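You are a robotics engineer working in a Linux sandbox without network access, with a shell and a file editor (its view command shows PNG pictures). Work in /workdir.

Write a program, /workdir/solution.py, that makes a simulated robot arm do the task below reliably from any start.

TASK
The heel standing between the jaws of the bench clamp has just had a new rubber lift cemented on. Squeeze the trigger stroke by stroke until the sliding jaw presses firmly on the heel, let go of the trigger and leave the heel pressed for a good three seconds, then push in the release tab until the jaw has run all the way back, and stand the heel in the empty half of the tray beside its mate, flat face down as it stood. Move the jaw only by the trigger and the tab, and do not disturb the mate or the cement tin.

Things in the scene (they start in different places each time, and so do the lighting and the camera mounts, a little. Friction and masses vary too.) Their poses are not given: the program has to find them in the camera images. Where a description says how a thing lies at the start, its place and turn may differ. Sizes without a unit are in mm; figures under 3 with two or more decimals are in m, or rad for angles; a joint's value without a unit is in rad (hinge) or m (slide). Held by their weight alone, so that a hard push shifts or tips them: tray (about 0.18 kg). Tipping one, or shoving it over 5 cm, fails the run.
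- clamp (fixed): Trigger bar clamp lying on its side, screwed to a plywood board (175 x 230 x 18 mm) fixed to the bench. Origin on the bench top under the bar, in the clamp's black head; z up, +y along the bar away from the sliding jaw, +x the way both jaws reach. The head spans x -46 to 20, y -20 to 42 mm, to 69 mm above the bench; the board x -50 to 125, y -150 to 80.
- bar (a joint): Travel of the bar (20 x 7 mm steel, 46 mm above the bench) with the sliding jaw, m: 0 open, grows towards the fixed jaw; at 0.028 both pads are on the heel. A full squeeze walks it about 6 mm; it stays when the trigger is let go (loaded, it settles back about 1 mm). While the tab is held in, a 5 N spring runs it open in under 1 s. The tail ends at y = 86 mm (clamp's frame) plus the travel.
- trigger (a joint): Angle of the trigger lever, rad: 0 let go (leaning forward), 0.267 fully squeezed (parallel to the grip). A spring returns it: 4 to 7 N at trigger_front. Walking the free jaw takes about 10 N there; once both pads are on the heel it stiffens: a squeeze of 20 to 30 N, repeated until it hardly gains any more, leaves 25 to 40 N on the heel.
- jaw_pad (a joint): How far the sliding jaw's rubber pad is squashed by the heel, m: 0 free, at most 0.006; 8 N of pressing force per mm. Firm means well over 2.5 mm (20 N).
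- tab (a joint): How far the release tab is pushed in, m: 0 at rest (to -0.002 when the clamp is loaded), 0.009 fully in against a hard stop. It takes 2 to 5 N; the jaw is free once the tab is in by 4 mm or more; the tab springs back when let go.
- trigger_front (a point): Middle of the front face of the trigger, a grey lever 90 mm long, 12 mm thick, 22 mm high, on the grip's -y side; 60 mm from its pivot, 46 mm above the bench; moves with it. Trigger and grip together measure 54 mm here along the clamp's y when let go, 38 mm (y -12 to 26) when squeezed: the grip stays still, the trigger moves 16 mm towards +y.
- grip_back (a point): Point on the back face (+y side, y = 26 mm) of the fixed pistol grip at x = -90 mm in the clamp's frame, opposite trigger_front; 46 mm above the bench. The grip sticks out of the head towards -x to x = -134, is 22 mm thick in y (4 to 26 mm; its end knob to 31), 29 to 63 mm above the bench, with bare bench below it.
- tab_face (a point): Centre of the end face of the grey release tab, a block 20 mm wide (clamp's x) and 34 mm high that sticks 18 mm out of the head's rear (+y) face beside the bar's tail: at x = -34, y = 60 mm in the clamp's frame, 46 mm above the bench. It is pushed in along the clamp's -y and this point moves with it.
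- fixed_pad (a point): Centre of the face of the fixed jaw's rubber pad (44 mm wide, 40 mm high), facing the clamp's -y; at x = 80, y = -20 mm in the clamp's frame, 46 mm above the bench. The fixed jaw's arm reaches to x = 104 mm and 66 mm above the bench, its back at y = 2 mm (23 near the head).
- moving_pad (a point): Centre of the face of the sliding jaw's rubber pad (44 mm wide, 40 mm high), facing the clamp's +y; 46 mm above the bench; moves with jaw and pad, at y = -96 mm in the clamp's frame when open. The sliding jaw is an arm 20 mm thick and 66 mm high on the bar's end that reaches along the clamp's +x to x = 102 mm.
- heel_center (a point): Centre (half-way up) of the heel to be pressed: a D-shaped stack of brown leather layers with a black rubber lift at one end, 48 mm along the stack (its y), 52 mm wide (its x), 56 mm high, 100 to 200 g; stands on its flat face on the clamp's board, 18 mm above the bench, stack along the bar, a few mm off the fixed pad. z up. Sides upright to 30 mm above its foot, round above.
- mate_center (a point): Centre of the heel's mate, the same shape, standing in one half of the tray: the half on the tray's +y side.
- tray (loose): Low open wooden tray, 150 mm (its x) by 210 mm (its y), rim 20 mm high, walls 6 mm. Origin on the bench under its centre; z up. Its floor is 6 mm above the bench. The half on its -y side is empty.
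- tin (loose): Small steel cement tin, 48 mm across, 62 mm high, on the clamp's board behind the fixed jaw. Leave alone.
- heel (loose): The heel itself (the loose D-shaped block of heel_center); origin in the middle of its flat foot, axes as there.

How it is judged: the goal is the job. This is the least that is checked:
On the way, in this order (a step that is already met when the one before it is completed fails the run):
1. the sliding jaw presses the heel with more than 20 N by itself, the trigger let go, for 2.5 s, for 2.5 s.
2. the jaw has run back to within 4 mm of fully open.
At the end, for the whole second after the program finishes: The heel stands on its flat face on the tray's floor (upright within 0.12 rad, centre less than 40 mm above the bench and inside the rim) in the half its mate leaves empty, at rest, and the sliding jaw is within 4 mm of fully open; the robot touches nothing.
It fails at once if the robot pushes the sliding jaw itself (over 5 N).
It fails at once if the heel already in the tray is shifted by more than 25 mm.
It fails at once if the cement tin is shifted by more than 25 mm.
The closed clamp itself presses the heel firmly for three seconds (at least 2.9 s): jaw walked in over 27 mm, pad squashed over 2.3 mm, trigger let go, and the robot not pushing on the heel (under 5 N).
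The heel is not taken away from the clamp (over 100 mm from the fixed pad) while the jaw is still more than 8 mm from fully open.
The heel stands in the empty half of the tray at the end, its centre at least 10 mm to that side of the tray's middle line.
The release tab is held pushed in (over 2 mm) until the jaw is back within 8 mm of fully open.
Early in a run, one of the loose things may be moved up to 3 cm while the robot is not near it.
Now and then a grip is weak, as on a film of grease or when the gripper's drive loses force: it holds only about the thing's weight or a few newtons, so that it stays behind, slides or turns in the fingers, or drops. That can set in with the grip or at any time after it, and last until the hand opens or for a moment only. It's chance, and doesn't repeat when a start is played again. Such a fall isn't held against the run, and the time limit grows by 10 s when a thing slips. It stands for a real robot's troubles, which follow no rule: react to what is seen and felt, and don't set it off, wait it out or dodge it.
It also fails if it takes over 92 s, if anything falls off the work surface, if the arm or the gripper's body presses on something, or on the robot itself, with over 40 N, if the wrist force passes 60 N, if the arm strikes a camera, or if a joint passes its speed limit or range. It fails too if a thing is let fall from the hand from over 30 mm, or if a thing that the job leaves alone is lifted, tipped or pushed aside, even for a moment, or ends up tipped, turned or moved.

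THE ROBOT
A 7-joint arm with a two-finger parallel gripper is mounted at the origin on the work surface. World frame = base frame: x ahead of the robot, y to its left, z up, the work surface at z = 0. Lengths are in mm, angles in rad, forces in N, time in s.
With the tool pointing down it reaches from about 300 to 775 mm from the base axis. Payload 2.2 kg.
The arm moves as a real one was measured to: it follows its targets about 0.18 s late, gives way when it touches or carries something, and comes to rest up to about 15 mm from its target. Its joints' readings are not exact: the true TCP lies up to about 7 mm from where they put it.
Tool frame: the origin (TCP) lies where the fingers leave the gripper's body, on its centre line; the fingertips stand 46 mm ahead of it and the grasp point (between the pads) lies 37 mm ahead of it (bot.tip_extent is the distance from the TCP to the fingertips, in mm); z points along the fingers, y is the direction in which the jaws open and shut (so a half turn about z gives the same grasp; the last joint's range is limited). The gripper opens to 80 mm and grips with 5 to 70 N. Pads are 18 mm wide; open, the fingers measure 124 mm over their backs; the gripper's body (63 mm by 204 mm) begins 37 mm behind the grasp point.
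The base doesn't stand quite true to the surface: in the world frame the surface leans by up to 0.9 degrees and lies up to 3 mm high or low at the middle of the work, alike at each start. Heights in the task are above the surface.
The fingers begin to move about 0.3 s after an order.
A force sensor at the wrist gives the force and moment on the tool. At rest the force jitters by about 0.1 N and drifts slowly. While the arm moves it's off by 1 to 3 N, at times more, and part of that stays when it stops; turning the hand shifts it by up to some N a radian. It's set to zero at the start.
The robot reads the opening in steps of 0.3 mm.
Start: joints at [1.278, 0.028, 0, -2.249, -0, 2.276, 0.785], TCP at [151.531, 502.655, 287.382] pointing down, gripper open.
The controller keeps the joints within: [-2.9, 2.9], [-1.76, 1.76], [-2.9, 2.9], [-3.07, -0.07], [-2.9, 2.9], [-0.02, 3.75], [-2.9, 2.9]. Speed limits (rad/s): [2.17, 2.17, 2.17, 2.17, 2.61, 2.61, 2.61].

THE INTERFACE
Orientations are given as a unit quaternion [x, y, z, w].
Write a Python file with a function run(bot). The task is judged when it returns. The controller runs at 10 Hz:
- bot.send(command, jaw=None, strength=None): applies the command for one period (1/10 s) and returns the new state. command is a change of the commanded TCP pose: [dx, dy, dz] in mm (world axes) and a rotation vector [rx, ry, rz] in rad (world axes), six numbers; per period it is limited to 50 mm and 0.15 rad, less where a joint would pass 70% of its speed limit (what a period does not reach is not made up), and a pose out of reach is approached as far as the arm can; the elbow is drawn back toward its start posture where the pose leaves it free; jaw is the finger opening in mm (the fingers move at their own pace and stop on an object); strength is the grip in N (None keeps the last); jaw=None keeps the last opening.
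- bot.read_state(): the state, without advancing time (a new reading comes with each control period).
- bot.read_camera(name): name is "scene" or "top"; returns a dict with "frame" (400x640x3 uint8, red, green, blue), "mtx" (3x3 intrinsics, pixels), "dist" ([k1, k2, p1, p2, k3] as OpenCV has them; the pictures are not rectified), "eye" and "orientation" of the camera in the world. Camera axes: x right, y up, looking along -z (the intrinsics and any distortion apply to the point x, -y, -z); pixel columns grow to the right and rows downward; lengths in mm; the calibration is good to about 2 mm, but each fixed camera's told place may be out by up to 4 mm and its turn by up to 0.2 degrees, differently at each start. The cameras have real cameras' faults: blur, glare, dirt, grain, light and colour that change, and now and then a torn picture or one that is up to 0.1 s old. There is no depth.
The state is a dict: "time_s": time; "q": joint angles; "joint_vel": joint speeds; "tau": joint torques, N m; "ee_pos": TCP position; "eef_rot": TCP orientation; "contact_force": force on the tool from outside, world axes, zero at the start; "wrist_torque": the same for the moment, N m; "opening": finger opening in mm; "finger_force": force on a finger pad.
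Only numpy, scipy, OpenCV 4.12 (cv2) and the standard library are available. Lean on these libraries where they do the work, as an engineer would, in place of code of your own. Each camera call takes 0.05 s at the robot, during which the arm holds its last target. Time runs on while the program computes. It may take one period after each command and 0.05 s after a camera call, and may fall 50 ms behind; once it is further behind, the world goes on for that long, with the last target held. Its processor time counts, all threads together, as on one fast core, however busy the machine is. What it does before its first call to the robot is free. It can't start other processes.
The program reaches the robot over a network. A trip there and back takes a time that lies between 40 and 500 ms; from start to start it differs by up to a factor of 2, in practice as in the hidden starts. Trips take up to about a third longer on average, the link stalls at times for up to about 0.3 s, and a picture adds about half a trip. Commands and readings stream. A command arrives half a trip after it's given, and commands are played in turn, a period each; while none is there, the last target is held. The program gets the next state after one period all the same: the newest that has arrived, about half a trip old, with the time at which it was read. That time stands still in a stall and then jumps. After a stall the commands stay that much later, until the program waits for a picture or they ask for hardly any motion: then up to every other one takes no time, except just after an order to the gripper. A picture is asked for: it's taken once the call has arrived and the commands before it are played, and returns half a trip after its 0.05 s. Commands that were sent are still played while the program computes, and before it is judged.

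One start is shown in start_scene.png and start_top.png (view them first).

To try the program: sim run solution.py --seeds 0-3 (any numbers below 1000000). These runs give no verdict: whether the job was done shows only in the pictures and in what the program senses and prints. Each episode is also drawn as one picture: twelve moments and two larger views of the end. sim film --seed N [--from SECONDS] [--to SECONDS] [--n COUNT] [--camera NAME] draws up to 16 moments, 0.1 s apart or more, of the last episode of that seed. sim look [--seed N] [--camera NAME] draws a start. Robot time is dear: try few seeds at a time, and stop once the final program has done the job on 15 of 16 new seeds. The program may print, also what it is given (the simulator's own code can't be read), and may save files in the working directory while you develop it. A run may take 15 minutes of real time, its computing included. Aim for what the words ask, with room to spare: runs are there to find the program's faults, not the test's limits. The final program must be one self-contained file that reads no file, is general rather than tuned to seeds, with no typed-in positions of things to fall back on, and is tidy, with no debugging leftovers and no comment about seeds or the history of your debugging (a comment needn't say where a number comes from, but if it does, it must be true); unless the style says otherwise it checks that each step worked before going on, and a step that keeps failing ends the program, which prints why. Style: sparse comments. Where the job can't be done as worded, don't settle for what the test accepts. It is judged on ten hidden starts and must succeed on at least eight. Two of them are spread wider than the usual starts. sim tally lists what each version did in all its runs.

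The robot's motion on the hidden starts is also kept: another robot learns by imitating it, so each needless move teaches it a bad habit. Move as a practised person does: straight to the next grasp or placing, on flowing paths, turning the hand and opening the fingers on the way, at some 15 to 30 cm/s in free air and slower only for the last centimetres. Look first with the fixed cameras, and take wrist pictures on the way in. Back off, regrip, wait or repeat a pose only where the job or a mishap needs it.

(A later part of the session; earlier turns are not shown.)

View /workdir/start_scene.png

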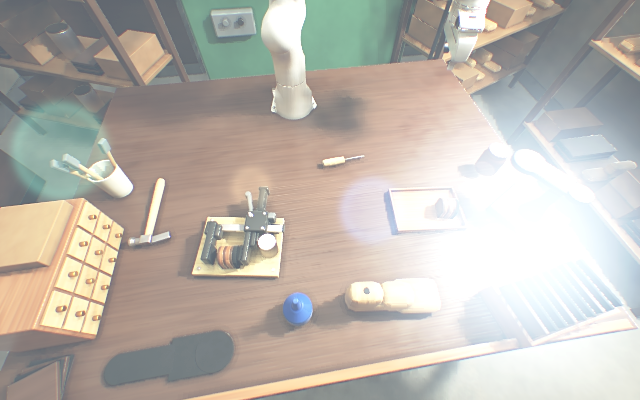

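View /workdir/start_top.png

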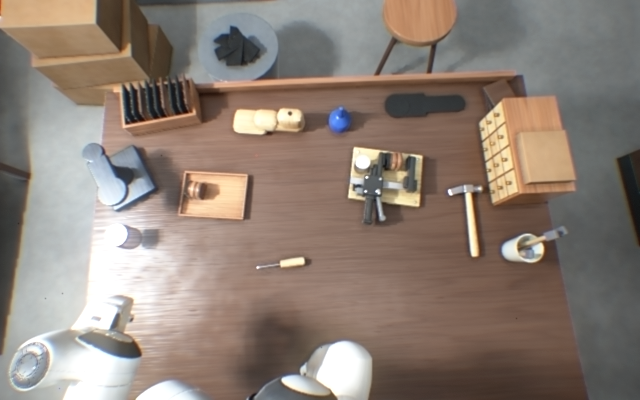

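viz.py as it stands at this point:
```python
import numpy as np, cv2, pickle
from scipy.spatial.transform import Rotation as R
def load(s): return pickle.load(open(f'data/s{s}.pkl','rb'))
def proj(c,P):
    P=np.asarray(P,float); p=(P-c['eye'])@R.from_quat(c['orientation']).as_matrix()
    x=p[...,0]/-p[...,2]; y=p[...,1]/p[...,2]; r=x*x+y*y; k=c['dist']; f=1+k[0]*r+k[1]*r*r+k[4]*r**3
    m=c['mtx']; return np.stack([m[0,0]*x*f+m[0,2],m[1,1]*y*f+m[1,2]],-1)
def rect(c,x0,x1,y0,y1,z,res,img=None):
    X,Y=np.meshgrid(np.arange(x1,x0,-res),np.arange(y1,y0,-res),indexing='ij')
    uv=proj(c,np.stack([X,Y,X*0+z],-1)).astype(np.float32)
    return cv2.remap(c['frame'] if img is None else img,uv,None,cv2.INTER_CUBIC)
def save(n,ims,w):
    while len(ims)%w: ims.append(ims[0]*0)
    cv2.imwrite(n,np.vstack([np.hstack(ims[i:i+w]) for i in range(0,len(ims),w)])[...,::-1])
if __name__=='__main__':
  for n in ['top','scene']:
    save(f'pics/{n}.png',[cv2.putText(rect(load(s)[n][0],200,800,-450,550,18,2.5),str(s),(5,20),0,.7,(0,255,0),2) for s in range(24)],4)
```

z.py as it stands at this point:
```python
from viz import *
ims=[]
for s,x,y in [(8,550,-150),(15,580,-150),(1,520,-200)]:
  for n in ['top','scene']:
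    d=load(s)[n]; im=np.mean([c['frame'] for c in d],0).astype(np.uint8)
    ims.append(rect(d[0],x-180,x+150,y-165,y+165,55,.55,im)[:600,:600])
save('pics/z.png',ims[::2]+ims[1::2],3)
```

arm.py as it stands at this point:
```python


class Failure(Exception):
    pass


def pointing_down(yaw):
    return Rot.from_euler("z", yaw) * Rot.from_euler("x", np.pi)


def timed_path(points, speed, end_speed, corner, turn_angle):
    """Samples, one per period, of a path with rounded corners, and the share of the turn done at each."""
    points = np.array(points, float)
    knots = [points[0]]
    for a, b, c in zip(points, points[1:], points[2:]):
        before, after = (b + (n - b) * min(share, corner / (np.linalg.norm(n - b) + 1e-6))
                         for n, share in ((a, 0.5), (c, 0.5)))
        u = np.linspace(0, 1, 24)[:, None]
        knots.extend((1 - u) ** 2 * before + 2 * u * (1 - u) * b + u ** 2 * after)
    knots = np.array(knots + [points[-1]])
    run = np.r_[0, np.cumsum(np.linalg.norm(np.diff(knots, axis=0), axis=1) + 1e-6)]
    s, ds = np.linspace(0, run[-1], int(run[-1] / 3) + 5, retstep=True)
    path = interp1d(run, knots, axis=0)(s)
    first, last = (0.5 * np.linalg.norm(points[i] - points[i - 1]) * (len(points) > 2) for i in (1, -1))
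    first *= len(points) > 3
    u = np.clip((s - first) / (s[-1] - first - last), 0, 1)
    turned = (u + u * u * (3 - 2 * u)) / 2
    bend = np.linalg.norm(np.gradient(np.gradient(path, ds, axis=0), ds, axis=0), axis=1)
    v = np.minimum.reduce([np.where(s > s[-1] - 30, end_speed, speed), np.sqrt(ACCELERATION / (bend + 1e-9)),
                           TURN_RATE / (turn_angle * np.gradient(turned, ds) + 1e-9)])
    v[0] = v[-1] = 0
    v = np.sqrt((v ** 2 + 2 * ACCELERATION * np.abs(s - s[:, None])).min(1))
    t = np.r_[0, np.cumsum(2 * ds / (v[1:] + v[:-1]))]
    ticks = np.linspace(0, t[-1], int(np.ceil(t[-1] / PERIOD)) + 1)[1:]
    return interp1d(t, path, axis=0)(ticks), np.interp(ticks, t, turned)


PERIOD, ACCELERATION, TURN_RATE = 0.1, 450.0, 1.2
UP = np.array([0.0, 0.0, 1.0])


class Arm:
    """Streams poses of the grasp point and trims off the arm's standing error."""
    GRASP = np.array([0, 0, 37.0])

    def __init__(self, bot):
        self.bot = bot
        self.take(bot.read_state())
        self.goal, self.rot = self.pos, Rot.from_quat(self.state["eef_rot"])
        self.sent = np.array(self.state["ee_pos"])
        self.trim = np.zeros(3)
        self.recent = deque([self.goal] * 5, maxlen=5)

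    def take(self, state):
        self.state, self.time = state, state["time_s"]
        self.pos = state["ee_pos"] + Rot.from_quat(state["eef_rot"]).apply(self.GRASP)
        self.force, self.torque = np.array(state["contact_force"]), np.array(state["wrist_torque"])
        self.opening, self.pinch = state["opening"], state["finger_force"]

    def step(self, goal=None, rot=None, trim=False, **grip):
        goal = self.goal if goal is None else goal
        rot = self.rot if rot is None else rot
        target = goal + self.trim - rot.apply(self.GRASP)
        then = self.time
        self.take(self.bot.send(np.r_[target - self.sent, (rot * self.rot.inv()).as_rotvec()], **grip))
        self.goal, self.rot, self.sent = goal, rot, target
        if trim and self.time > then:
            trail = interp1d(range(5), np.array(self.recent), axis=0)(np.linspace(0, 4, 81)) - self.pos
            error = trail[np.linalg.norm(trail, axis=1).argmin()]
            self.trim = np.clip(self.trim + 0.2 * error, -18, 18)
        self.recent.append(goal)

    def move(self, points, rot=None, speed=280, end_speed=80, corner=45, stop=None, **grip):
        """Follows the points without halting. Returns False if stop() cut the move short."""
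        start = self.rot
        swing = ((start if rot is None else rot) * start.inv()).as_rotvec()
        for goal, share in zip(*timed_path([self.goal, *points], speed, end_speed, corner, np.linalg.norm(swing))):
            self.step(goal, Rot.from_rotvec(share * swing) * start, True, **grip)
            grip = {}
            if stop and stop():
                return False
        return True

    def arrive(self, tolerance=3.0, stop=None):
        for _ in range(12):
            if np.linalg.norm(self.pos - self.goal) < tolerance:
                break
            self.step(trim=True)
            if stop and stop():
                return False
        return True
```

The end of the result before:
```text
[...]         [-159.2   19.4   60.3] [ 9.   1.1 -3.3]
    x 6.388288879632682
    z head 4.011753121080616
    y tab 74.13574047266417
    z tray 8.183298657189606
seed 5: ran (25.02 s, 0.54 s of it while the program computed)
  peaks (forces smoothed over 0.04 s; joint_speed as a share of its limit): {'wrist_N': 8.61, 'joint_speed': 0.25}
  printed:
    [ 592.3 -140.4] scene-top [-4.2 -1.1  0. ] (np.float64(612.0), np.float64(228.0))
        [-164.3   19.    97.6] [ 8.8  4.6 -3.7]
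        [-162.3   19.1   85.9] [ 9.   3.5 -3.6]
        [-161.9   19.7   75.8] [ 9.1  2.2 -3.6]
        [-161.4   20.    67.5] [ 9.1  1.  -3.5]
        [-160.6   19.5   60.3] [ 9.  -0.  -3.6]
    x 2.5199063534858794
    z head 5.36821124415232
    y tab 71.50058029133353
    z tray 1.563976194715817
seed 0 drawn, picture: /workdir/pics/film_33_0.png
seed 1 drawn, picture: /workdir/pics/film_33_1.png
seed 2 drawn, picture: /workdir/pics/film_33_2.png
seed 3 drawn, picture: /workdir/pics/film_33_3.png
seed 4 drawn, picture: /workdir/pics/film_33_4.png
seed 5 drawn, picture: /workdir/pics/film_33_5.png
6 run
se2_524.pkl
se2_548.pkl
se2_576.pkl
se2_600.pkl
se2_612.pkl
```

```bash
cd /workdir; cat > z.py <<'E'
from viz import *
import glob
ims=[]
for n in ['top','scene']:
  for f in sorted(glob.glob('data/se2*'))[:3]:
    ims.append(pickle.load(open(f,'rb'))[n][1]['frame'])
save('pics/z.png',ims,3)
E
python3 z.py
```

View /workdir/pics/z.png

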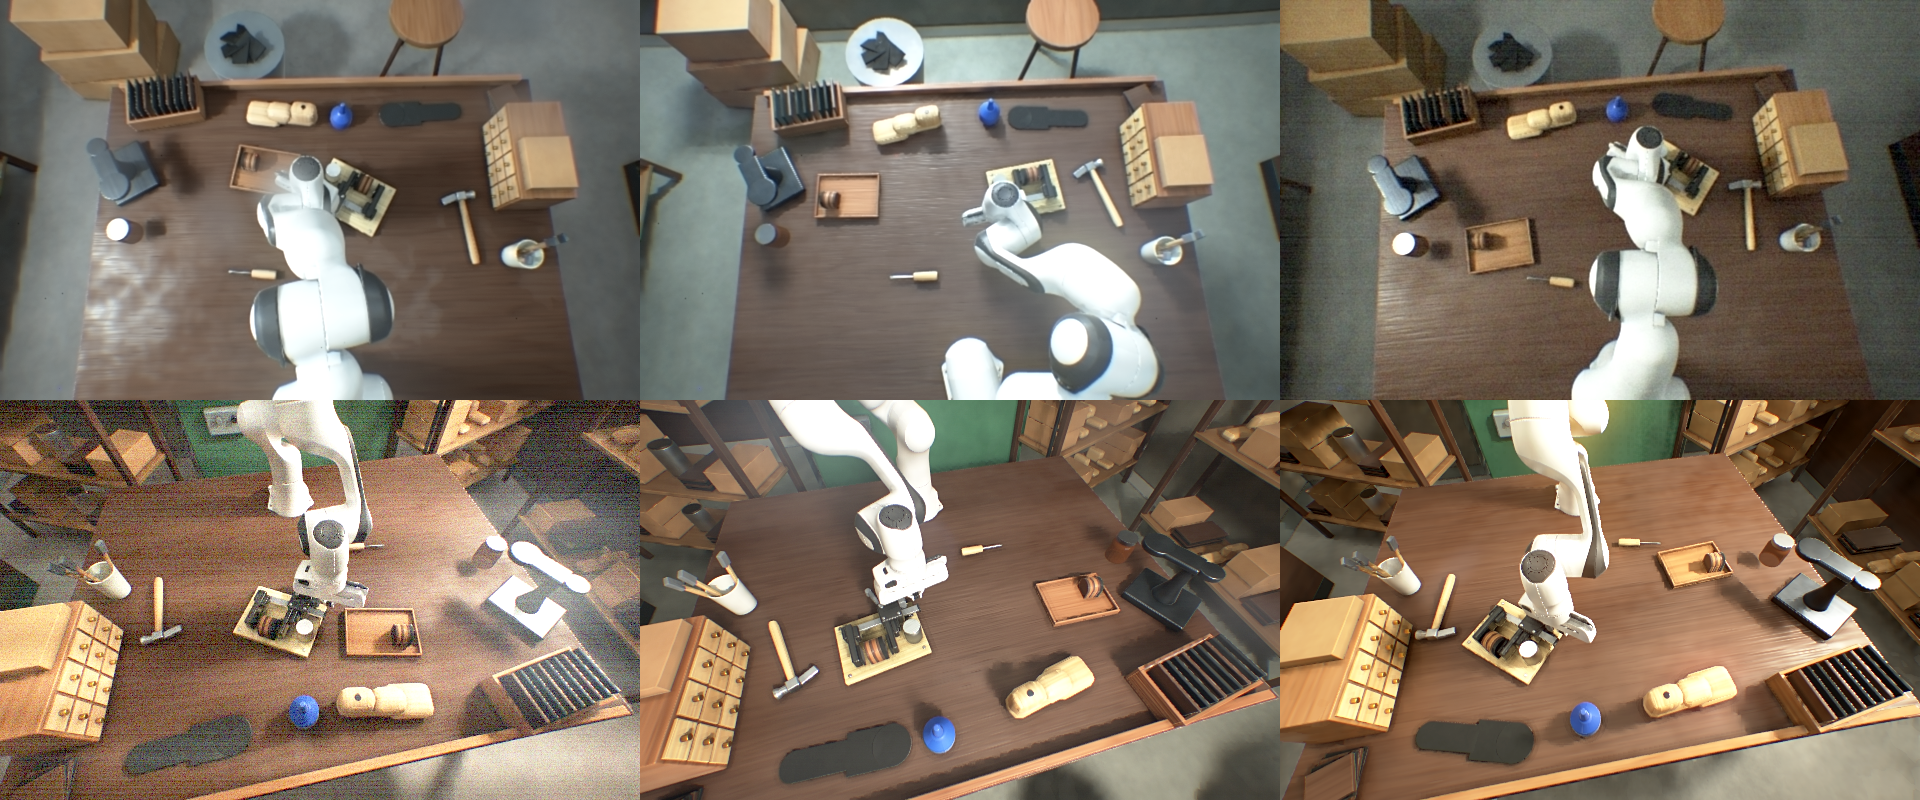

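```bash
cd /workdir; cat > e3_tail.py <<'E'

def run(bot):
    V=[View(bot.read_camera(n)) for n in CAMERAS]
    b=find_rectangles(V,175,230,1)[0];o=to_world(b,[-37.5,35,0])
    CC=np.array([v.fit(clamp_shapes,[o[0],o[1],b[2],5,80,-50,0,72,53],[1.5,1.5,.015,2,2,2,.06,3,3],8)[0] for v in V]);C=CC.mean(0)
    T=find_rectangles(V,150,210,1)[0]
    a=Arm(bot);a.recent=deque([a.goal]*10,maxlen=10);W=lambda *p:to_world(C,p)+4*UP
    def wait(n,**k):
        for i in range(n): a.step(**k);k={}
    h=W(-90,-2,125);m=(a.goal+h)/2;m[:2]*=460/np.hypot(*m[:2])
    a.move([m,h,W(-90,-2,45)],pointing_down(C[2]),corner=300);wait(6)
    a.goal=W(-90,3,45)
    last=0
    for i in range(9):
        wait(9,jaw=30,strength=29);o=a.opening;print(o,a.pinch,to_local(C,a.pos));dy=to_local(C,a.pos)[1]+o/2-26
        wait(5,jaw=70)
        if o>41 and abs(o-last)<1:break
        last=o
    wait(2)
    W=lambda *p:to_world(C,np.add(p,[0,dy,0]))+4*UP
    a.move([W(-90,3,105),W(-50,90,105),W(-38,90,50)],stop=lambda:a.pos[2]>75 and a.opening>65 and bot.__setattr__('nextjaw',0));wait(8)
    [bot.read_camera(n) for n in CAMERAS];wait(5);f=a.force;d=turn(C[2])[:,1]
    for i in range(30):
        a.step(a.goal-3*d)
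        if (a.force-f)@d>8:break
    wait(12);[bot.read_camera(n) for n in CAMERAS]
    hx=CC[1][4]-2
    a.move([W(-38,80,50)])
    a.move([W(-38,80,125),W(hx,-46,125),W(hx,-46,42)],pointing_down(C[2]+np.pi/2),stop=lambda:a.pos[2]>70 and a.opening<5 and bot.__setattr__('nextjaw',80));wait(6)
    wait(9,jaw=30,strength=40)
    a.move([W(hx,-52,135),to_world(T,[0,-50,100]),to_world(T,[0,-50,40])],pointing_down(T[2]+np.pi/2));wait(5);f=a.force
    for i in range(30):
        a.step(a.goal-2*UP)
        if (a.force-f)[2]>3:break
    wait(7,jaw=80);a.move([a.goal+80*UP]);wait(5);[bot.read_camera(n) for n in CAMERAS]
E
cat > dev_tail.py <<'E'


import pickle as _pk
_run = run
class _Spy:
    def __init__(s, bot): s.b=bot; s.log=[]; s.shots=[]; s.tip_extent=bot.tip_extent; s.s0=bot.read_state(); s.nextjaw=None
    def read_state(s): return s.b.read_state()
    def read_camera(s,n):
        c=s.b.read_camera(n); s.shots.append((n,c,s.b.read_state())); return c
    def send(s,c,**k):
        if s.nextjaw is not None: k['jaw']=s.nextjaw; s.nextjaw=None
        r=s.b.send(c,**k); s.log.append((np.array(c),k,r)); return r
def run(bot):
    s=_Spy(bot)
    try: _run(s)
    finally:
        f='data/log_%d.pkl'%(s.shots[0][1]['eye'].sum()*1000); print(f); _pk.dump((s.s0,s.log,s.shots),open(f,'wb'))
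E
cat > go.sh <<'E'
#!/bin/bash
sim run $1 --seeds $2 > last.log; python3 - <<'P'
import re,os
t=open('last.log').read()
for blk in re.split(r'(?m)^(?=seed \d+:)',t):
    m=re.match(r'seed (\d+):.*?(data/log_\d+.pkl)',blk,re.S)
    if m and os.path.exists(m[2]): os.rename(m[2],'data/r%s.pkl'%m[1])
P
grep -v 'data/log_\|printed:' last.log | sed 's/peaks (.*limit)://'
E
cat > show.py <<'E'
import sys,pickle,numpy as np
from scipy.spatial.transform import Rotation as R
np.set_printoptions(precision=1,suppress=True,linewidth=200)
s0,log,shots=pickle.load(open(f'data/r{sys.argv[1]}.pkl','rb'));p=s0['ee_pos'].copy()
for c,k,s in log:
    p+=c[:3]
    if float(sys.argv[2])<=s['time_s']<=float(sys.argv[3]): print('%.2f'%s['time_s'],p,s['ee_pos'],s['contact_force'],s['wrist_torque']*100,'%.1f %.1f'%(s['opening'],s['finger_force']),k or '')
E
chmod +x go.sh; sed -i 's/interp1d(range(5), np.array(self.recent), axis=0)(np.linspace(0, 4, 81))/interp1d(range(10), np.array(self.recent), axis=0)(np.linspace(0, 9, 181))/' arm.py
cat vis.py arm.py e3_tail.py dev_tail.py > e3.py; ./go.sh e3.py 0-5; python3 show.py 1 14 60
```

```text
seed 0: ran (33.66 s, 0.37 s of it while the program computed)
   {'wrist_N': 15.79, 'joint_speed': 0.53}
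    37.79999999999999 29.010417759418488 [-86.26856156   5.62411993  43.17477634]
    37.79999999999999 29.006391763687134 [-84.84560886   5.57064706  42.05225922]
    37.79999999999999 29.041915833950043 [-83.78389074   5.54117083  41.14323893]
    37.79999999999999 29.03641015291214 [-83.18816429   5.50195814  40.31342896]
    43.5 27.97512382392597 [-82.92303845   2.56293532  39.86762668]
    45.29999999999999 27.67020654544467 [-83.81948005   1.6875607   39.55889703]
    45.599999999999994 27.5601210311288 [-84.69924494   1.59465994  39.33881889]
seed 1: ran (33.57 s, 0.57 s of it while the program computed)
   {'wrist_N': 14.51, 'joint_speed': 0.47}
    37.79999999999999 28.936285972595215 [-86.53226415   0.30579158  42.58877843]
    37.79999999999999 28.95594209432602 [-84.88277553   0.28891031  43.30161123]
    37.79999999999999 28.988832235336304 [-84.01383671   0.29459465  44.15966815]
    37.79999999999999 28.9963236451149 [-83.58262947   0.26726511  44.85537939]
    45.29999999999999 27.870578847796423 [-82.94430569  -3.46933471  44.99432527]
    45.9 27.832592745835427 [-81.85619369  -3.70438313  44.74487391]
seed 2: ran (33.98 s, 0.57 s of it while the program computed)
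   {'wrist_N': 13.91, 'joint_speed': 0.5}
    37.79999999999999 28.991534113883972 [-86.9931183    3.04151138  42.81602834]
    37.79999999999999 29.008125364780426 [-85.22083842   2.99810547  42.20124111]
    37.79999999999999 29.036268889904022 [-83.95031144   3.01315609  41.85948592]
    39.9 28.557418170094024 [-83.3471367    1.90205225  41.69294433]
    45.0 27.564329247688875 [-83.25971357  -0.71600366  41.89505164]
    45.29999999999999 27.46211048826808 [-83.77566422  -0.85220991  42.03618879]
seed 3: ran (32.87 s, 0.42 s of it while the program computed)
   {'wrist_N': 14.03, 'joint_speed': 0.5}
    37.79999999999999 28.936203718185425 [-86.81487439   5.94706054  43.17881321]
    37.79999999999999 28.937323093414307 [-85.14271064   5.88311138  43.36559313]
    37.79999999999999 28.96215945482254 [-83.82297067   5.86564118  43.84383864]
    40.8 28.538819747325874 [-82.7880678    4.42426824  44.2776094 ]
    45.599999999999994 27.873230262484867 [-82.12233518   2.00276608  44.45245415]
    45.599999999999994 27.88901055115275 [-81.74106797   1.93335132  44.3988172 ]
seed 4: ran (32.26 s, 0.38 s of it while the program computed)
   {'wrist_N': 12.65, 'joint_speed': 0.5}
    46.8 10.241167199565098 [-86.33002148   2.41649757  43.35927231]
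    37.79999999999999 29.08387452363968 [-85.21142739   6.90768263  42.66044992]
    37.79999999999999 29.104089438915253 [-84.19261724   6.89277391  42.28203727]
    37.79999999999999 29.13761168718338 [-83.5262822    6.84303026  41.86770151]
    44.099999999999994 28.04893427892239 [-82.97759083   3.55089498  41.55689019]
    44.699999999999996 28.024328678729944 [-83.24788333   3.17493737  41.20292985]
seed 5: ran (34.16 s, 0.55 s of it while the program computed)
   {'wrist_N': 13.5, 'joint_speed': 0.5}
    37.79999999999999 28.981344401836395 [-86.88428364   5.22961323  43.34006685]
    37.79999999999999 29.01450902223587 [-85.31504913   5.22638015  42.32020555]
    37.79999999999999 29.031232595443726 [-84.49393959   5.20585847  41.57824257]
    37.79999999999999 29.04144287109375 [-84.16202982   5.19556361  41.09079763]
    40.49999999999999 28.513840531071608 [-83.98843518   3.72641748  41.00474806]
    45.0 27.741290587146068 [-84.21764563   1.59629703  41.11013585]
    45.0 27.708018855628325 [-84.8923466    1.51227931  41.17386245]
seed 0 drawn, picture: /workdir/pics/film_39_0.png
seed 1 drawn, picture: /workdir/pics/film_39_1.png
seed 2 drawn, picture: /workdir/pics/film_39_2.png
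seed 3 drawn, picture: /workdir/pics/film_39_3.png
seed 4 drawn, picture: /workdir/pics/film_39_4.png
seed 5 drawn, picture: /workdir/pics/film_39_5.png
6 run
14.07 [ 422.7 -184.    81.8] [ 425.5 -184.7   81.7] [-2.6 -0.2  0.2] [ 3.   2.7 -0.5] 69.9 0.0 
14.17 [ 420.5 -183.6   88.8] [ 425.5 -184.7   81.6] [-2.4 -0.2  0.1] [ 2.6  2.6 -2. ] 69.9 0.0 
14.27 [ 418.5 -183.8  100.4] [ 425.3 -184.6   81.6] [-2.6 -0.3 -0. ] [ 2.3  2.2 -1.3] 69.9 0.0 
14.37 [ 416.6 -184.1  114.8] [ 425.3 -184.5   83. ] [-2.9 -0.1 -0.7] [ 2.4  4.2 -0.2] 69.9 0.0 
14.47 [ 415.4 -181.5  125.8] [ 426.  -184.9   89.4] [-2.8  1.2 -1.3] [ 2.4  1.9 -1.2] 69.9 0.0 
14.57 [ 415.  -175.3  133.7] [ 426.9 -185.4  100.9] [-3.   0.1 -0.9] [-0.8  1.7 -0.2] 69.9 0.0 
14.67 [ 415.6 -165.1  139.4] [ 426.9 -184.6  114.1] [-1.9 -0.6  0.4] [-3.2 -0.4 -0.8] 69.9 0.0 
14.77 [ 417.5 -150.2  142.6] [ 426.  -181.   125.4] [-2.1 -0.5 -0. ] [-5.4  2.7 -0.2] 69.9 0.0 {'jaw': 0}
14.87 [ 420.9 -131.5  143.2] [ 425.5 -172.8  133.3] [-3.  -1.6  1.1] [-7.2  5.  -0.8] 69.9 0.0 {'jaw': 0}
14.97 [ 424.9 -114.6  142.2] [ 426.6 -158.8  137.6] [-3.  -1.6  0.8] [-7.7  4.5 -0.8] 69.9 0.0 {'jaw': 0}
15.07 [ 428.6 -102.6  138.6] [ 429.2 -140.3  138.9] [-2.4 -0.4  1.1] [-1.3  3.4 -0.2] 67.2 0.0 {'jaw': 0}
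15.17 [432.1 -95.3 132.9] [ 432.1 -121.3  138.1] [-2.4 -0.2 -0.6] [ 5.2 -1.9 -0.2] 58.5 0.0 {'jaw': 0}
15.27 [435.5 -91.8 124.9] [ 434.2 -106.4  136.9] [-2.8  1.5  0.1] [ 9.6  1.4 -0.8] 48.6 0.0 
15.37 [438.5 -91.4 117.5] [435.5 -97.1 135.5] [-1.9 -0.3  0.6] [ 7.8 -2.9 -0.5] 38.4 0.0 
15.47 [441.5 -91.9 109.7] [436.2 -93.  131.6] [-2.5 -0.1  0.5] [ 3.7 -1.7 -0.4] 28.5 0.0 
15.57 [444.8 -92.5 102.1] [436.  -91.7 125. ] [-2.7  0.1  0.1] [ 2.8  0.1 -0.9] 18.6 0.0 
15.67 [448.  -93.   96.6] [435.4 -91.3 116.9] [-3.2  0.1 -0.5] [ 1.   3.3 -0.7] 8.4 0.0 
15.77 [451.1 -93.4  94.7] [436.3 -91.2 109.1] [-2.5  0.5 -1.2] [-0.5  3.5 -1.4] 1.2 0.0 
15.87 [453.7 -93.9  95.3] [438.8 -91.4 102.9] [-2.9 -0.6 -0.2] [ 0.7  2.6 -1.1] 0.6 0.0 
15.97 [453.7 -93.9  95.3] [442.1 -91.9  99.1] [-2.8 -0.3  0. ] [-0.4  2.9 -0.9] 0.6 0.0 
16.07 [453.7 -93.9  95.3] [445.3 -92.5  97.9] [-2.7 -0.4 -0.6] [ 1.  -1.1 -1.6] 0.6 0.0 
16.17 [453.7 -93.9  95.3] [447.1 -92.9  97.8] [-2.4  0.2  0.2] [-0.6 -0.5 -0.9] 0.6 0.0 
16.27 [453.7 -93.9  95.3] [447.8 -93.   98.1] [-2.7  0.1  0. ] [ 0.9 -0.3 -0.5] 0.6 0.0 
16.37 [453.7 -93.9  95.3] [447.9 -93.   98.2] [-2.6 -0.2  0. ] [ 1.2  0.5 -0.7] 0.6 0.0 
16.47 [453.7 -93.9  95.3] [447.9 -93.   98.2] [-2.5 -0.1  0.1] [ 0.4  1.  -0.3] 0.6 0.0 
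16.57 [453.7 -93.9  95.3] [447.9 -93.   98.1] [-2.8 -0.1  0. ] [ 1.3  1.4 -1.7] 0.6 0.0 
16.89 [453.7 -93.9  95.3] [447.9 -93.   98.1] [-2.5  0.   0. ] [ 1.  -0.   0.1] 0.6 0.0 
16.99 [453.7 -93.9  95.3] [447.9 -93.   98.1] [-2.6 -0.2 -0. ] [-0.   2.2 -1.5] 0.6 0.0 
17.09 [453.7 -93.9  95.3] [447.9 -93.   98.1] [-2.7 -0.3 -0. ] [0.7 0.3 0.1] 0.6 0.0 
17.19 [453.7 -93.9  95.3] [447.9 -93.1  98.1] [-2.7  0.1 -0.1] [ 1.6  0.9 -0.8] 0.6 0.0 
17.29 [453.7 -93.9  95.3] [447.9 -93.1  98.1] [-2.6 -0.2 -0.1] [ 0.8  1.2 -0.4] 0.6 0.0 
17.39 [454.2 -96.8  95.3] [447.9 -93.1  98.1] [-2.5 -0.2  0. ] [-0.2  1.6 -1.1] 0.6 0.0 
17.49 [454.6 -99.8  95.3] [447.9 -93.4  98.2] [-2.3 -0.  -0. ] [ 2.   0.6 -0.4] 0.6 0.0 
17.59 [ 455.1 -102.8   95.3] [448.2 -94.9  98.5] [-2.5  0.3 -0. ] [ 1.7  0.8 -0.3] 0.6 0.0 
17.69 [ 455.5 -105.7   95.3] [448.7 -97.   98.8] [-2.3  0.5 -0.2] [-0.9  0.2 -1.4] 0.6 0.0 
17.79 [ 456.  -108.7   95.3] [449.4 -99.2  99. ] [-2.3  0.  -0.1] [ 0.9  0.2 -0.4] 0.6 0.0 
17.89 [ 456.4 -111.7   95.3] [ 450.  -101.4   99. ] [-2.3  0.3  0.4] [ 0.6  2.3 -0.9] 0.6 0.0 
17.99 [ 456.9 -114.6   95.3] [ 450.7 -103.5   98.9] [-2.5  0.  -0.2] [1.4 2.2 0.3] 0.6 0.0 
18.09 [ 457.4 -117.6   95.3] [ 451.4 -105.6   98.8] [-3.2  1.9  1.6] [54.  26.2 -1.8] 0.6 1.7 
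18.19 [ 457.8 -120.6   95.3] [ 451.4 -105.8   98.7] [-4.4  4.   3. ] [86.7 40.3 -0.8] 0.6 2.6 
18.29 [ 458.3 -123.5   95.3] [ 451.4 -105.9   98.7] [-4.6  4.5  2.6] [94.6 44.2 -1.2] 0.6 2.7 
18.39 [ 458.7 -126.5   95.3] [ 451.6 -106.8   98.9] [-3.   2.6  0.1] [53.  23.6 -0.2] 0.6 1.2 
18.49 [ 459.2 -129.4   95.3] [ 452.1 -110.1   98.8] [-4.3  3.4  1.7] [63.4 28.6  0.5] 0.6 1.8 
18.59 [ 459.6 -132.4   95.3] [ 452.6 -113.6   98.9] [-4.   4.1  1. ] [77.6 27.4  0.2] 0.6 2.1 
18.69 [ 460.1 -135.4   95.3] [ 452.9 -116.    98.9] [-5.   9.2  4.1] [201.8  61.5   0.9] 0.3 5.9 
18.79 [ 460.1 -135.4   95.3] [ 452.9 -115.9   98.9] [-4.9  7.3  2.3] [148.3  46.1  -0.7] 0.6 4.0 
18.89 [ 460.1 -135.4   95.3] [ 453. -116.   99.] [-4.8  7.   2.1] [145.9  48.2  -0.8] 0.6 3.9 
18.99 [ 460.1 -135.4   95.3] [ 453.  -115.9   99. ] [-4.6  7.1  2.1] [145.2  48.   -0.1] 0.6 3.9 
19.09 [ 460.1 -135.4   95.3] [ 453.  -115.9   99. ] [-4.8  6.9  2.3] [143.9  48.2  -0.5] 0.6 3.9 
19.19 [ 460.1 -135.4   95.3] [ 453.  -115.9   99. ] [-4.7  7.   2.3] [143.9  49.1  -3.1] 0.6 3.9 
19.29 [ 460.1 -135.4   95.3] [ 453.  -115.9   99. ] [-4.7  7.   2.1] [144.8  49.1   0.8] 0.6 3.9 
19.39 [ 460.1 -135.4   95.3] [ 453.  -115.9   99. ] [-4.8  6.9  2.1] [143.8  49.1   0.3] 0.6 3.9 
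19.49 [ 460.1 -135.4   95.3] [ 453.  -115.9   99. ] [-4.6  6.9  2.4] [143.3  49.6  -1.3] 0.6 3.9 
19.59 [ 460.1 -135.4   95.3] [ 453. -116.   99.] [-4.8  6.7  2.3] [144.5  48.5  -0.3] 0.6 3.9 
19.69 [ 460.1 -135.4   95.3] [ 453.  -115.9   99. ] [-4.8  6.7  2.5] [142.9  50.2  -0.8] 0.6 3.9 
19.79 [ 460.1 -135.4   95.3] [ 453.  -115.9   99. ] [-4.8  7.   2. ] [143.5  49.4   0. ] 0.6 3.9 
19.89 [ 460.1 -135.4   95.3] [ 453.  -115.9   99. ] [-4.8  7.1  2.1] [143.8  47.9   1.8] 0.6 3.9 
20.23 [ 459.8 -133.2   95.3] [ 453.  -115.9   99. ] [-4.7  7.   2.5] [143.9  48.7  -0.6] 0.6 3.9 
20.32 [ 460.3 -130.7   93.7] [ 453.  -115.9   99. ] [-4.9  7.   2.4] [143.8  50.4  -0.1] 0.6 3.9 
20.43 [ 460.5 -126.3   92.1] [ 452.9 -115.9   98.9] [-4.5  7.   3. ] [145.1  48.1  -1.6] 0.6 4.0 
20.52 [ 460.6 -120.6   90.5] [ 453.  -115.8   98.8] [-4.5  5.6  3.8] [113.7  44.6  -1.2] 0.6 3.4 
20.62 [ 460.7 -115.    88.9] [ 453.  -115.4   98.7] [-5.5  3.2  4.5] [75.9 59.5 -2.6] 0.6 2.7 
20.73 [ 461.2 -112.7   87.4] [ 453.2 -114.2   98.5] [-7.3  2.6  5.7] [60.7 93.2 -5.3] 0.6 2.7 
20.82 [ 462.1 -112.5   88.4] [ 453.4 -111.7   97.7] [-5.7  2.8  5.2] [57.2 63.  -5.7] 0.6 2.3 
20.93 [ 462.8 -112.4   93.3] [ 453.5 -109.1   96.8] [-5.   2.4  4.2] [53.  51.6 -4.1] 0.6 2.0 
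21.02 [ 463.4 -112.3  103.2] [ 453.7 -108.    96.6] [-5.6  2.3  2.8] [47.9 66.  -5. ] 0.6 1.8 
21.12 [ 463.8 -111.2  118.5] [ 453.9 -108.    96.7] [-6.4  2.2  1.8] [45.3 79.  -6.3] 0.6 1.6 
21.23 [ 465.3 -111.   133.3] [ 454.6 -108.    98.1] [-4.6  2.1 -2.8] [54.4 32.8 -2.8] 0.6 1.2 
21.32 [ 469.4 -113.   143.9] [ 457.5 -107.9  104.6] [-3.8  1.7 -2.6] [45.9 23.9 -5. ] 0.6 0.9 
21.43 [ 475.7 -117.3  151.7] [ 461.8 -107.3  116.2] [-2.6  0.2 -0.7] [ 7.6  4.6 -1.2] 0.6 0.0 
21.52 [ 484.2 -124.4  156.6] [ 468.4 -109.1  131.2] [-3.2 -0.  -0.1] [ 4.5 -0.2  0.2] 0.6 0.0 {'jaw': 80}
21.62 [ 493.2 -132.6  158.6] [ 475.1 -112.9  144.5] [-2.6 -0.9 -0.1] [ 4.1  2.6 -1. ] 0.6 0.0 {'jaw': 80}
21.73 [ 501.8 -140.9  161. ] [ 481.9 -118.7  153.6] [-1.7 -1.6  2.6] [ 3.7  2.9 -0.8] 0.6 0.0 {'jaw': 80}
21.82 [ 511.3 -149.9  163.2] [ 488.1 -126.2  159.9] [-1.7 -0.3  1.6] [ 2.3  4.2 -0.2] 3.3 0.0 {'jaw': 80}
21.93 [ 521.  -158.6  164.4] [ 494.7 -134.5  165. ] [-1.9 -1.  -0.4] [1.6 5.8 0.7] 12.0 0.0 {'jaw': 80}
22.02 [ 531.1 -167.   164.6] [ 502.5 -143.2  168.5] [-1.8 -0.4  0. ] [-0.2  4.7 -0.2] 21.9 0.0 
22.12 [ 541.6 -175.3  164.1] [ 511.4 -151.8  170.3] [-0.4  0.1 -0.9] [-0.7  4.9  0.6] 31.8 0.0 
22.23 [ 552.4 -183.6  163.2] [ 520.9 -160.   170.7] [ 0.3 -0.4  0.1] [-0.5  5.5  0.4] 42.0 0.0 
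22.32 [ 563.9 -192.4  161. ] [ 531.  -168.   170.1] [-0.2 -0.3 -0.3] [0.5 4.9 0.6] 51.9 0.0 
22.43 [ 574.3 -200.4  155.6] [ 541.6 -176.   169. ] [ 0.6 -0.7 -0. ] [0.3 3.8 1.5] 61.8 0.0 
22.52 [ 581.7 -206.   147.5] [ 552.4 -184.2  166.9] [-0.1 -0.5  0.7] [-0.9  2.2 -0.5] 72.0 0.0 
22.62 [ 586.4 -209.6  136.6] [ 562.4 -192.1  162.6] [-0.  -0.3  1.1] [-3.8 -0.9  0.6] 78.9 0.0 
22.73 [ 588.5 -211.1  122.6] [ 570.5 -198.6  154.9] [ 1.4 -1.3  1.1] [-4.7 -1.7 -0.5] 79.8 0.0 
22.82 [ 589.1 -211.3  111.3] [ 575.6 -202.9  143.9] [1.4 0.4 1. ] [-6.2 -3.8 -1.1] 80.1 0.0 
22.93 [ 590.2 -211.9  103.6] [ 578.2 -205.2  130.7] [1.2 0.6 0.7] [-4.1  2.6  0.8] 80.1 0.0 
23.02 [ 591.5 -212.7   96. ] [ 580.1 -205.6  117.9] [ 1.   0.7 -0.5] [-0.8 -1.   1.8] 80.1 0.0 
23.12 [ 592.6 -213.5   88.1] [ 581.7 -205.7  107.5] [ 0.2  0.9 -1.4] [-3.7  0.7 -0.3] 80.1 0.0 
23.23 [ 593.3 -214.3   82. ] [ 583.3 -206.1   99.6] [ 1.3  0.6 -0. ] [-3.3 -1.6 -2.4] 80.1 0.0 
23.32 [ 593.8 -215.1   79.5] [ 584.6 -207.2   92.9] [0.  0.9 0.1] [-4.1 -0.7 -1.7] 80.1 0.0 
23.43 [ 593.9 -215.7   79.5] [ 585.3 -208.8   87.3] [ 0.7  1.1 -0.2] [-5.2 -1.1  0.4] 80.1 0.0 
23.52 [ 593.9 -215.7   79.5] [ 585.9 -210.4   83.5] [ 0.8  0.7 -0.5] [-6.1 -1.2  0.3] 80.1 0.0 
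23.62 [ 593.9 -215.7   79.5] [ 586.5 -211.5   82.1] [0.7 0.3 0. ] [-5.5 -1.3 -2.1] 80.1 0.0 
23.73 [ 593.9 -215.7   79.5] [ 587.1 -211.9   82.2] [ 0.2  0.7 -0.2] [-3.3  1.5 -0.8] 80.1 0.0 
23.82 [ 593.9 -215.7   79.5] [ 587.7 -212.1   82.5] [1.3 0.4 0.1] [-3.4 -1.5 -1.2] 80.1 0.0 
23.93 [ 593.9 -215.7   79.5] [ 588.  -212.1   82.7] [0.7 0.8 0. ] [-3.4 -1.3 -1. ] 80.1 0.0 
24.02 [ 593.9 -215.7   79.5] [ 588.  -212.1   82.6] [ 0.9  1.1 -0.1] [-2.3 -0.  -0.9] 80.1 0.0 {'jaw': 30, 'strength': 40}
24.12 [ 593.9 -215.7   79.5] [ 588.  -212.3   82.5] [0.7 0.6 0.2] [-2.3 -0.2  0.3] 80.1 0.0 
24.23 [ 593.9 -215.7   79.5] [ 587.9 -212.5   82.4] [0.6 1.1 0.2] [-2.3  1.8 -1.5] 80.1 0.0 
24.32 [ 593.9 -215.7   79.5] [ 587.9 -212.6   82.4] [0.8 1.1 0.3] [-0.9 -0.5 -1.4] 77.1 0.0 
24.43 [ 593.9 -215.7   79.5] [ 587.8 -212.7   82.3] [ 0.8  0.8 -0.1] [-3.1 -1.  -0.9] 68.4 0.0 
24.52 [ 593.9 -215.7   79.5] [ 587.9 -212.7   82.3] [ 0.8  1.  -0.2] [-1.8 -0.6 -1.6] 58.5 0.0 
24.62 [ 593.9 -215.7   79.5] [ 588.  -212.6   82.3] [0.4 1.4 0.1] [ 2.2  4.3 -1.6] 51.6 40.0 
24.73 [ 593.9 -215.7   79.5] [ 588.  -212.7   82.2] [-1.6  1.8  3.7] [14.4 54.2 -1.1] 51.6 40.0 
24.82 [ 593.9 -215.7   79.5] [ 588.1 -212.7   82.2] [-2.4  2.2  4.7] [21.  73.1 -1.2] 51.6 40.0 
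24.93 [ 594.  -215.9   82. ] [ 588.  -212.7   82.2] [-2.7  2.2  4.7] [20.1 73.  -0.9] 51.6 40.0 
25.02 [ 593.5 -215.6   88.4] [ 588.1 -212.7   82.3] [-2.1  2.1  3.6] [18.6 65.7 -0.5] 51.6 40.0 
25.12 [ 593.2 -215.6   99.4] [ 588.2 -212.7   82.4] [ 0.7  0.9 -1.9] [-4.9 -2.8 -0.3] 51.6 40.0 
25.23 [ 592.8 -216.   114.8] [ 589.1 -213.1   83.6] [ 0.4  0.8 -2.5] [-2.6  0.8 -1. ] 51.6 40.0 
25.32 [ 592.2 -216.2  133.2] [ 590.7 -214.    89. ] [ 1.1  0.8 -2.5] [-3.7 -0.1 -1. ] 51.6 40.0 
25.43 [ 591.1 -213.5  148.1] [ 592.4 -215.1  100.6] [-0.1  1.1 -2.3] [-3.9  0.8 -0.5] 51.6 40.0 
25.52 [ 589.5 -207.4  158.6] [ 594.1 -216.1  117.6] [ 0.7  0.2 -3. ] [-5.4  2.4 -2. ] 51.6 40.0 
25.62 [ 587.2 -198.1  165.6] [ 596.  -215.3  136. ] [ 1.3  0.1 -1.8] [-7.9  0.8 -1.1] 51.6 40.0 
25.73 [ 584.4 -185.5  169.6] [ 597.5 -211.3  151.1] [ 1.3 -0.9 -1.4] [-9.9 -4.  -1.5] 51.6 40.0 
25.82 [ 580.9 -168.6  169.9] [ 597.2 -203.2  160.5] [ 1.4  0.1 -0.5] [-8.1 -0.6 -2.7] 51.6 40.0 
25.93 [ 577.2 -147.9  168.7] [ 595.2 -191.1  164.4] [ 1.8  0.5 -0.7] [-9.4 -2.2 -1.8] 51.6 40.0 
26.02 [ 573.4 -123.   168. ] [ 591.5 -174.8  164.3] [ 1.1  0.5 -1.3] [-9.   1.3 -0. ] 51.6 40.0 
26.12 [570.1 -95.5 167.8] [ 587.8 -154.5  162.5] [ 1.1  0.4 -2.4] [-12.7  -1.3  -0.6] 51.6 40.0 
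26.23 [567.3 -67.9 167.7] [ 584.7 -129.8  160.5] [ 1.9 -0.3 -2.1] [-12.1  -2.2  -1. ] 51.6 40.0 
26.32 [564.9 -40.4 167.7] [ 581.9 -101.7  159.4] [ 1.6  0.8 -2.1] [-6.8 -2.9 -0.7] 51.6 40.0 
26.43 [562.6 -12.8 167.6] [578.9 -72.2 159.2] [ 0.5  0.6 -2.5] [-5.7 -1.7  0.8] 51.6 40.0 
26.52 [560.6  14.9 167. ] [575.8 -43.  159.6] [ 0.1 -0.1 -2.1] [-2.6 -2.6 -0.5] 51.6 40.0 
26.62 [558.8  42.5 166. ] [572.6 -14.6 160.1] [ 0.2  0.5 -3.1] [-3.4 -3.  -1.3] 51.6 40.0 
26.73 [557.3  70.1 164.4] [569.6  13.3 160.2] [-0.4  0.4 -1.4] [-5.3 -3.2 -0.8] 51.6 40.0 
26.82 [556.   97.7 162.5] [566.7  41.  159.7] [-1.1  0.4 -1.2] [-5.9 -1.3 -0.8] 51.6 40.0 
26.93 [554.9 125.3 160.3] [563.6  68.6 159.3] [0.7 1.1 0.2] [-6.9 -3.  -1.6] 51.6 40.0 
27.02 [554.2 152.8 157.7] [559.8  96.  159.5] [ 0.7  1.5 -1. ] [-4.6 -4.   0.5] 51.6 40.0 
27.12 [553.8 180.3 154.8] [554.7 122.9 159.5] [ 0.  -0.1 -0.2] [-4.6 -4.4 -0.7] 51.6 40.0 
27.23 [554.1 208.  151.5] [549.1 149.3 158.6] [ 0.1  0.8 -1.8] [-5.3  1.2  0.6] 51.6 40.0 
27.32 [555.1 235.6 147.9] [545.3 175.5 157. ] [ 0.5 -0.1 -1.3] [-7.8  2.3 -0.6] 51.6 40.0 
27.43 [556.6 263.2 144.4] [544.1 202.  154.7] [ 0.5  0.4 -1.3] [-4.6  1.5  0.1] 51.6 40.0 
27.52 [558.1 288.7 141.1] [544.4 228.8 151.5] [ 0.8 -0.6 -1.1] [-5.   0.1 -0.6] 51.6 40.0 
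27.62 [559.5 310.  138. ] [545.2 255.5 147.8] [ 1.3  0.6 -1.4] [-4.4 -1.2 -0.2] 51.6 40.0 
27.73 [560.6 326.3 132.9] [546.  280.9 143.9] [ 0.7  1.  -2.4] [-1.8  0.8 -1.6] 51.6 40.0 
27.82 [561.5 337.3 125.9] [546.9 303.3 140.1] [-0.6  1.1 -0.6] [0.9 0.7 0.4] 51.6 40.0 
27.93 [562.4 343.8 117.2] [548.  320.8 135.3] [-0.3  1.  -0.9] [ 2.6  0.3 -1.1] 51.6 40.0 
28.02 [563.  346.4 107. ] [549.5 332.7 128.7] [ 0.6  1.9 -1.5] [ 2.7 -0.7 -0.4] 51.6 40.0 
28.12 [563.3 346.6  99.1] [551.1 339.2 120. ] [ 1.1  1.3 -0.9] [ 2.  -2.8 -0.3] 51.6 40.0 
28.23 [563.3 347.   91.6] [552.4 341.4 110.1] [ 1.1  1.2 -1.2] [-1.9 -3.4 -1. ] 51.6 40.0 
28.32 [563.  347.7  83.9] [553.7 341.2 100.6] [ 1.  -0.2 -1.8] [-5.5 -4.2 -0.3] 51.6 40.0 
28.43 [562.4 348.6  77.8] [554.9 340.7  92.3] [ 0.5 -0.3 -1.7] [-6.8 -5.8  0.4] 51.6 40.0 
28.52 [561.6 349.6  75.3] [555.4 340.8  85. ] [ 1.   0.1 -1.3] [-5.9 -5.9  0.9] 51.6 40.0 
28.62 [560.8 350.6  75.3] [555.2 341.6  78.9] [ 0.4 -0.  -2.5] [-5.7 -5.2 -1.5] 51.6 40.0 
28.73 [560.8 350.6  75.3] [554.8 342.9  75.1] [ 0.1  0.4 -2.1] [-4.4 -5.1  0.5] 51.6 40.0 
28.82 [560.8 350.6  75.3] [554.4 344.2  73.8] [ 0.6  0.6 -2.1] [-2.5 -3.9  0.1] 51.6 40.0 
28.93 [560.8 350.6  75.3] [554.5 345.   74.1] [ 0.3  0.6 -1.6] [-2.5 -2.5 -0.7] 51.6 40.0 
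29.02 [560.8 350.6  75.3] [555.  345.3  74.6] [ 0.8  0.8 -1.6] [-2.6 -3.  -1.9] 51.6 40.0 
29.12 [560.8 350.6  73.3] [555.4 345.1  74.7] [ 0.7  0.8 -1.8] [-1.9 -3.3 -1.7] 51.6 40.0 
29.23 [560.8 350.6  71.3] [555.6 344.8  74.6] [ 0.1  0.8 -1.8] [-4.  -3.  -1.3] 51.6 40.0 
29.32 [560.8 350.6  69.3] [555.5 344.5  74.1] [ 0.2  0.1 -1.9] [-3.2 -2.6  1.7] 51.6 40.0 
29.43 [560.8 350.6  67.3] [555.4 344.3  72.7] [ 0.4  0.6 -1.4] [-1.8 -1.4 -1.6] 51.6 40.0 
29.52 [560.8 350.6  65.3] [555.1 344.1  70.8] [ 0.4  0.5 -1.9] [-2.6 -2.7 -0.7] 51.6 40.0 
29.62 [560.8 350.6  63.3] [554.9 344.   68.5] [ 0.8  0.4 -1.8] [-2.3 -2.2 -1.9] 51.6 40.0 
29.73 [560.8 350.6  61.3] [554.9 343.9  66.3] [ 0.6  0.7 -1.7] [-1.5 -2.3 -0.2] 51.6 40.0 
29.82 [560.8 350.6  59.3] [555.  343.8  64.6] [-1.2 -0.3  2.6] [-2.9 32.3  3.4] 51.6 40.0 
29.93 [560.8 350.6  59.3] [555.1 344.   64.7] [-0.9 -0.4  1.5] [-12.5  22.8   1.7] 51.6 40.0 {'jaw': 80}
30.02 [560.8 350.6  59.3] [555.1 344.   64.7] [-0.9 -0.6  1.7] [-13.8  23.7   2.1] 51.6 40.0 
30.12 [560.8 350.6  59.3] [555.1 344.1  64.7] [-0.7 -0.3  1.8] [-14.3  22.3   2.4] 51.6 40.0 
30.23 [560.8 350.6  59.3] [555.2 344.2  64.6] [0.6 0.3 0.1] [-1.2  0.1  0.5] 54.3 0.0 
30.32 [560.8 350.6  59.3] [555.6 344.5  64.2] [ 0.6  0.6 -0.1] [-0.6 -2.4  0.3] 63.3 0.0 
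30.43 [560.8 350.6  59.3] [555.8 344.7  63.7] [ 1.1  0.3 -0. ] [-0.2 -1.1 -1. ] 73.2 0.0 
30.52 [560.8 350.6  59.3] [556.  344.8  63.4] [ 0.7  0.6 -0. ] [-0.8 -0.9 -0.6] 79.2 0.0 
30.62 [560.8 350.6  61.7] [556.  344.8  63.3] [0.7 0.6 0.1] [ 0.9 -1.9 -0.5] 79.8 0.0 
30.73 [559.7 350.9  68.2] [556.2 345.   63.4] [ 0.5  0.6 -0. ] [-0.8 -0.7 -1.4] 80.1 0.0 
30.82 [558.5 351.2  79.3] [556.7 345.6  64.1] [ 0.6  0.3 -0.2] [-3.3 -0.7 -1.8] 80.1 0.0 
30.93 [557.3 351.3  94.2] [557.7 346.8  66.2] [ 0.8  0.1 -0.9] [-1.  -1.  -0.5] 80.1 0.0 
31.02 [555.8 351.2 106.2] [559.1 348.7  72.5] [ 0.3  0.1 -2. ] [-2.4 -0.4 -0.6] 80.1 0.0 
31.12 [554.  350.7 114.6] [560.8 350.7  83.9] [ 1.  -0.1 -1.1] [-0.2 -0.4  0.2] 80.1 0.0 
31.23 [551.8 349.7 122.6] [562.2 352.5  97.6] [0.7 0.9 0.6] [-1.5 -0.5 -0.9] 80.1 0.0 
31.32 [549.3 348.4 130.6] [562.8 353.7 110. ] [0.3 1.1 0.4] [-0.4 -0.8 -1.7] 80.1 0.0 
31.43 [546.7 346.8 136.9] [561.9 353.8 119.6] [0.4 0.3 1.3] [-0.3  0.1 -1.3] 80.1 0.0 
31.52 [544.2 345.3 139.3] [560.  352.9 126.9] [ 0.8  1.2 -0.5] [-0.6  1.1 -0.5] 80.1 0.0 
31.62 [542.2 343.9 139.4] [557.6 351.4 132.4] [ 0.8  0.4 -0.5] [-1.7  0.8  0.3] 80.1 0.0 
31.73 [542.2 343.9 139.4] [554.9 349.7 135.7] [0.1 0.1 0.8] [-1.4  0.8 -0.6] 80.1 0.0 
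31.82 [542.2 343.9 139.4] [552.4 348.  136.8] [0.2 0.5 0.4] [-3.1  2.2  0.3] 80.1 0.0 
31.93 [542.2 343.9 139.4] [550.8 346.9 136.7] [ 0.5  0.3 -0.5] [-2.8  3.  -1.5] 80.1 0.0 
32.02 [542.2 343.9 139.4] [550.1 346.4 136.2] [ 0.5  0.6 -0.3] [-1.7  0.1 -1.1] 80.1 0.0
```

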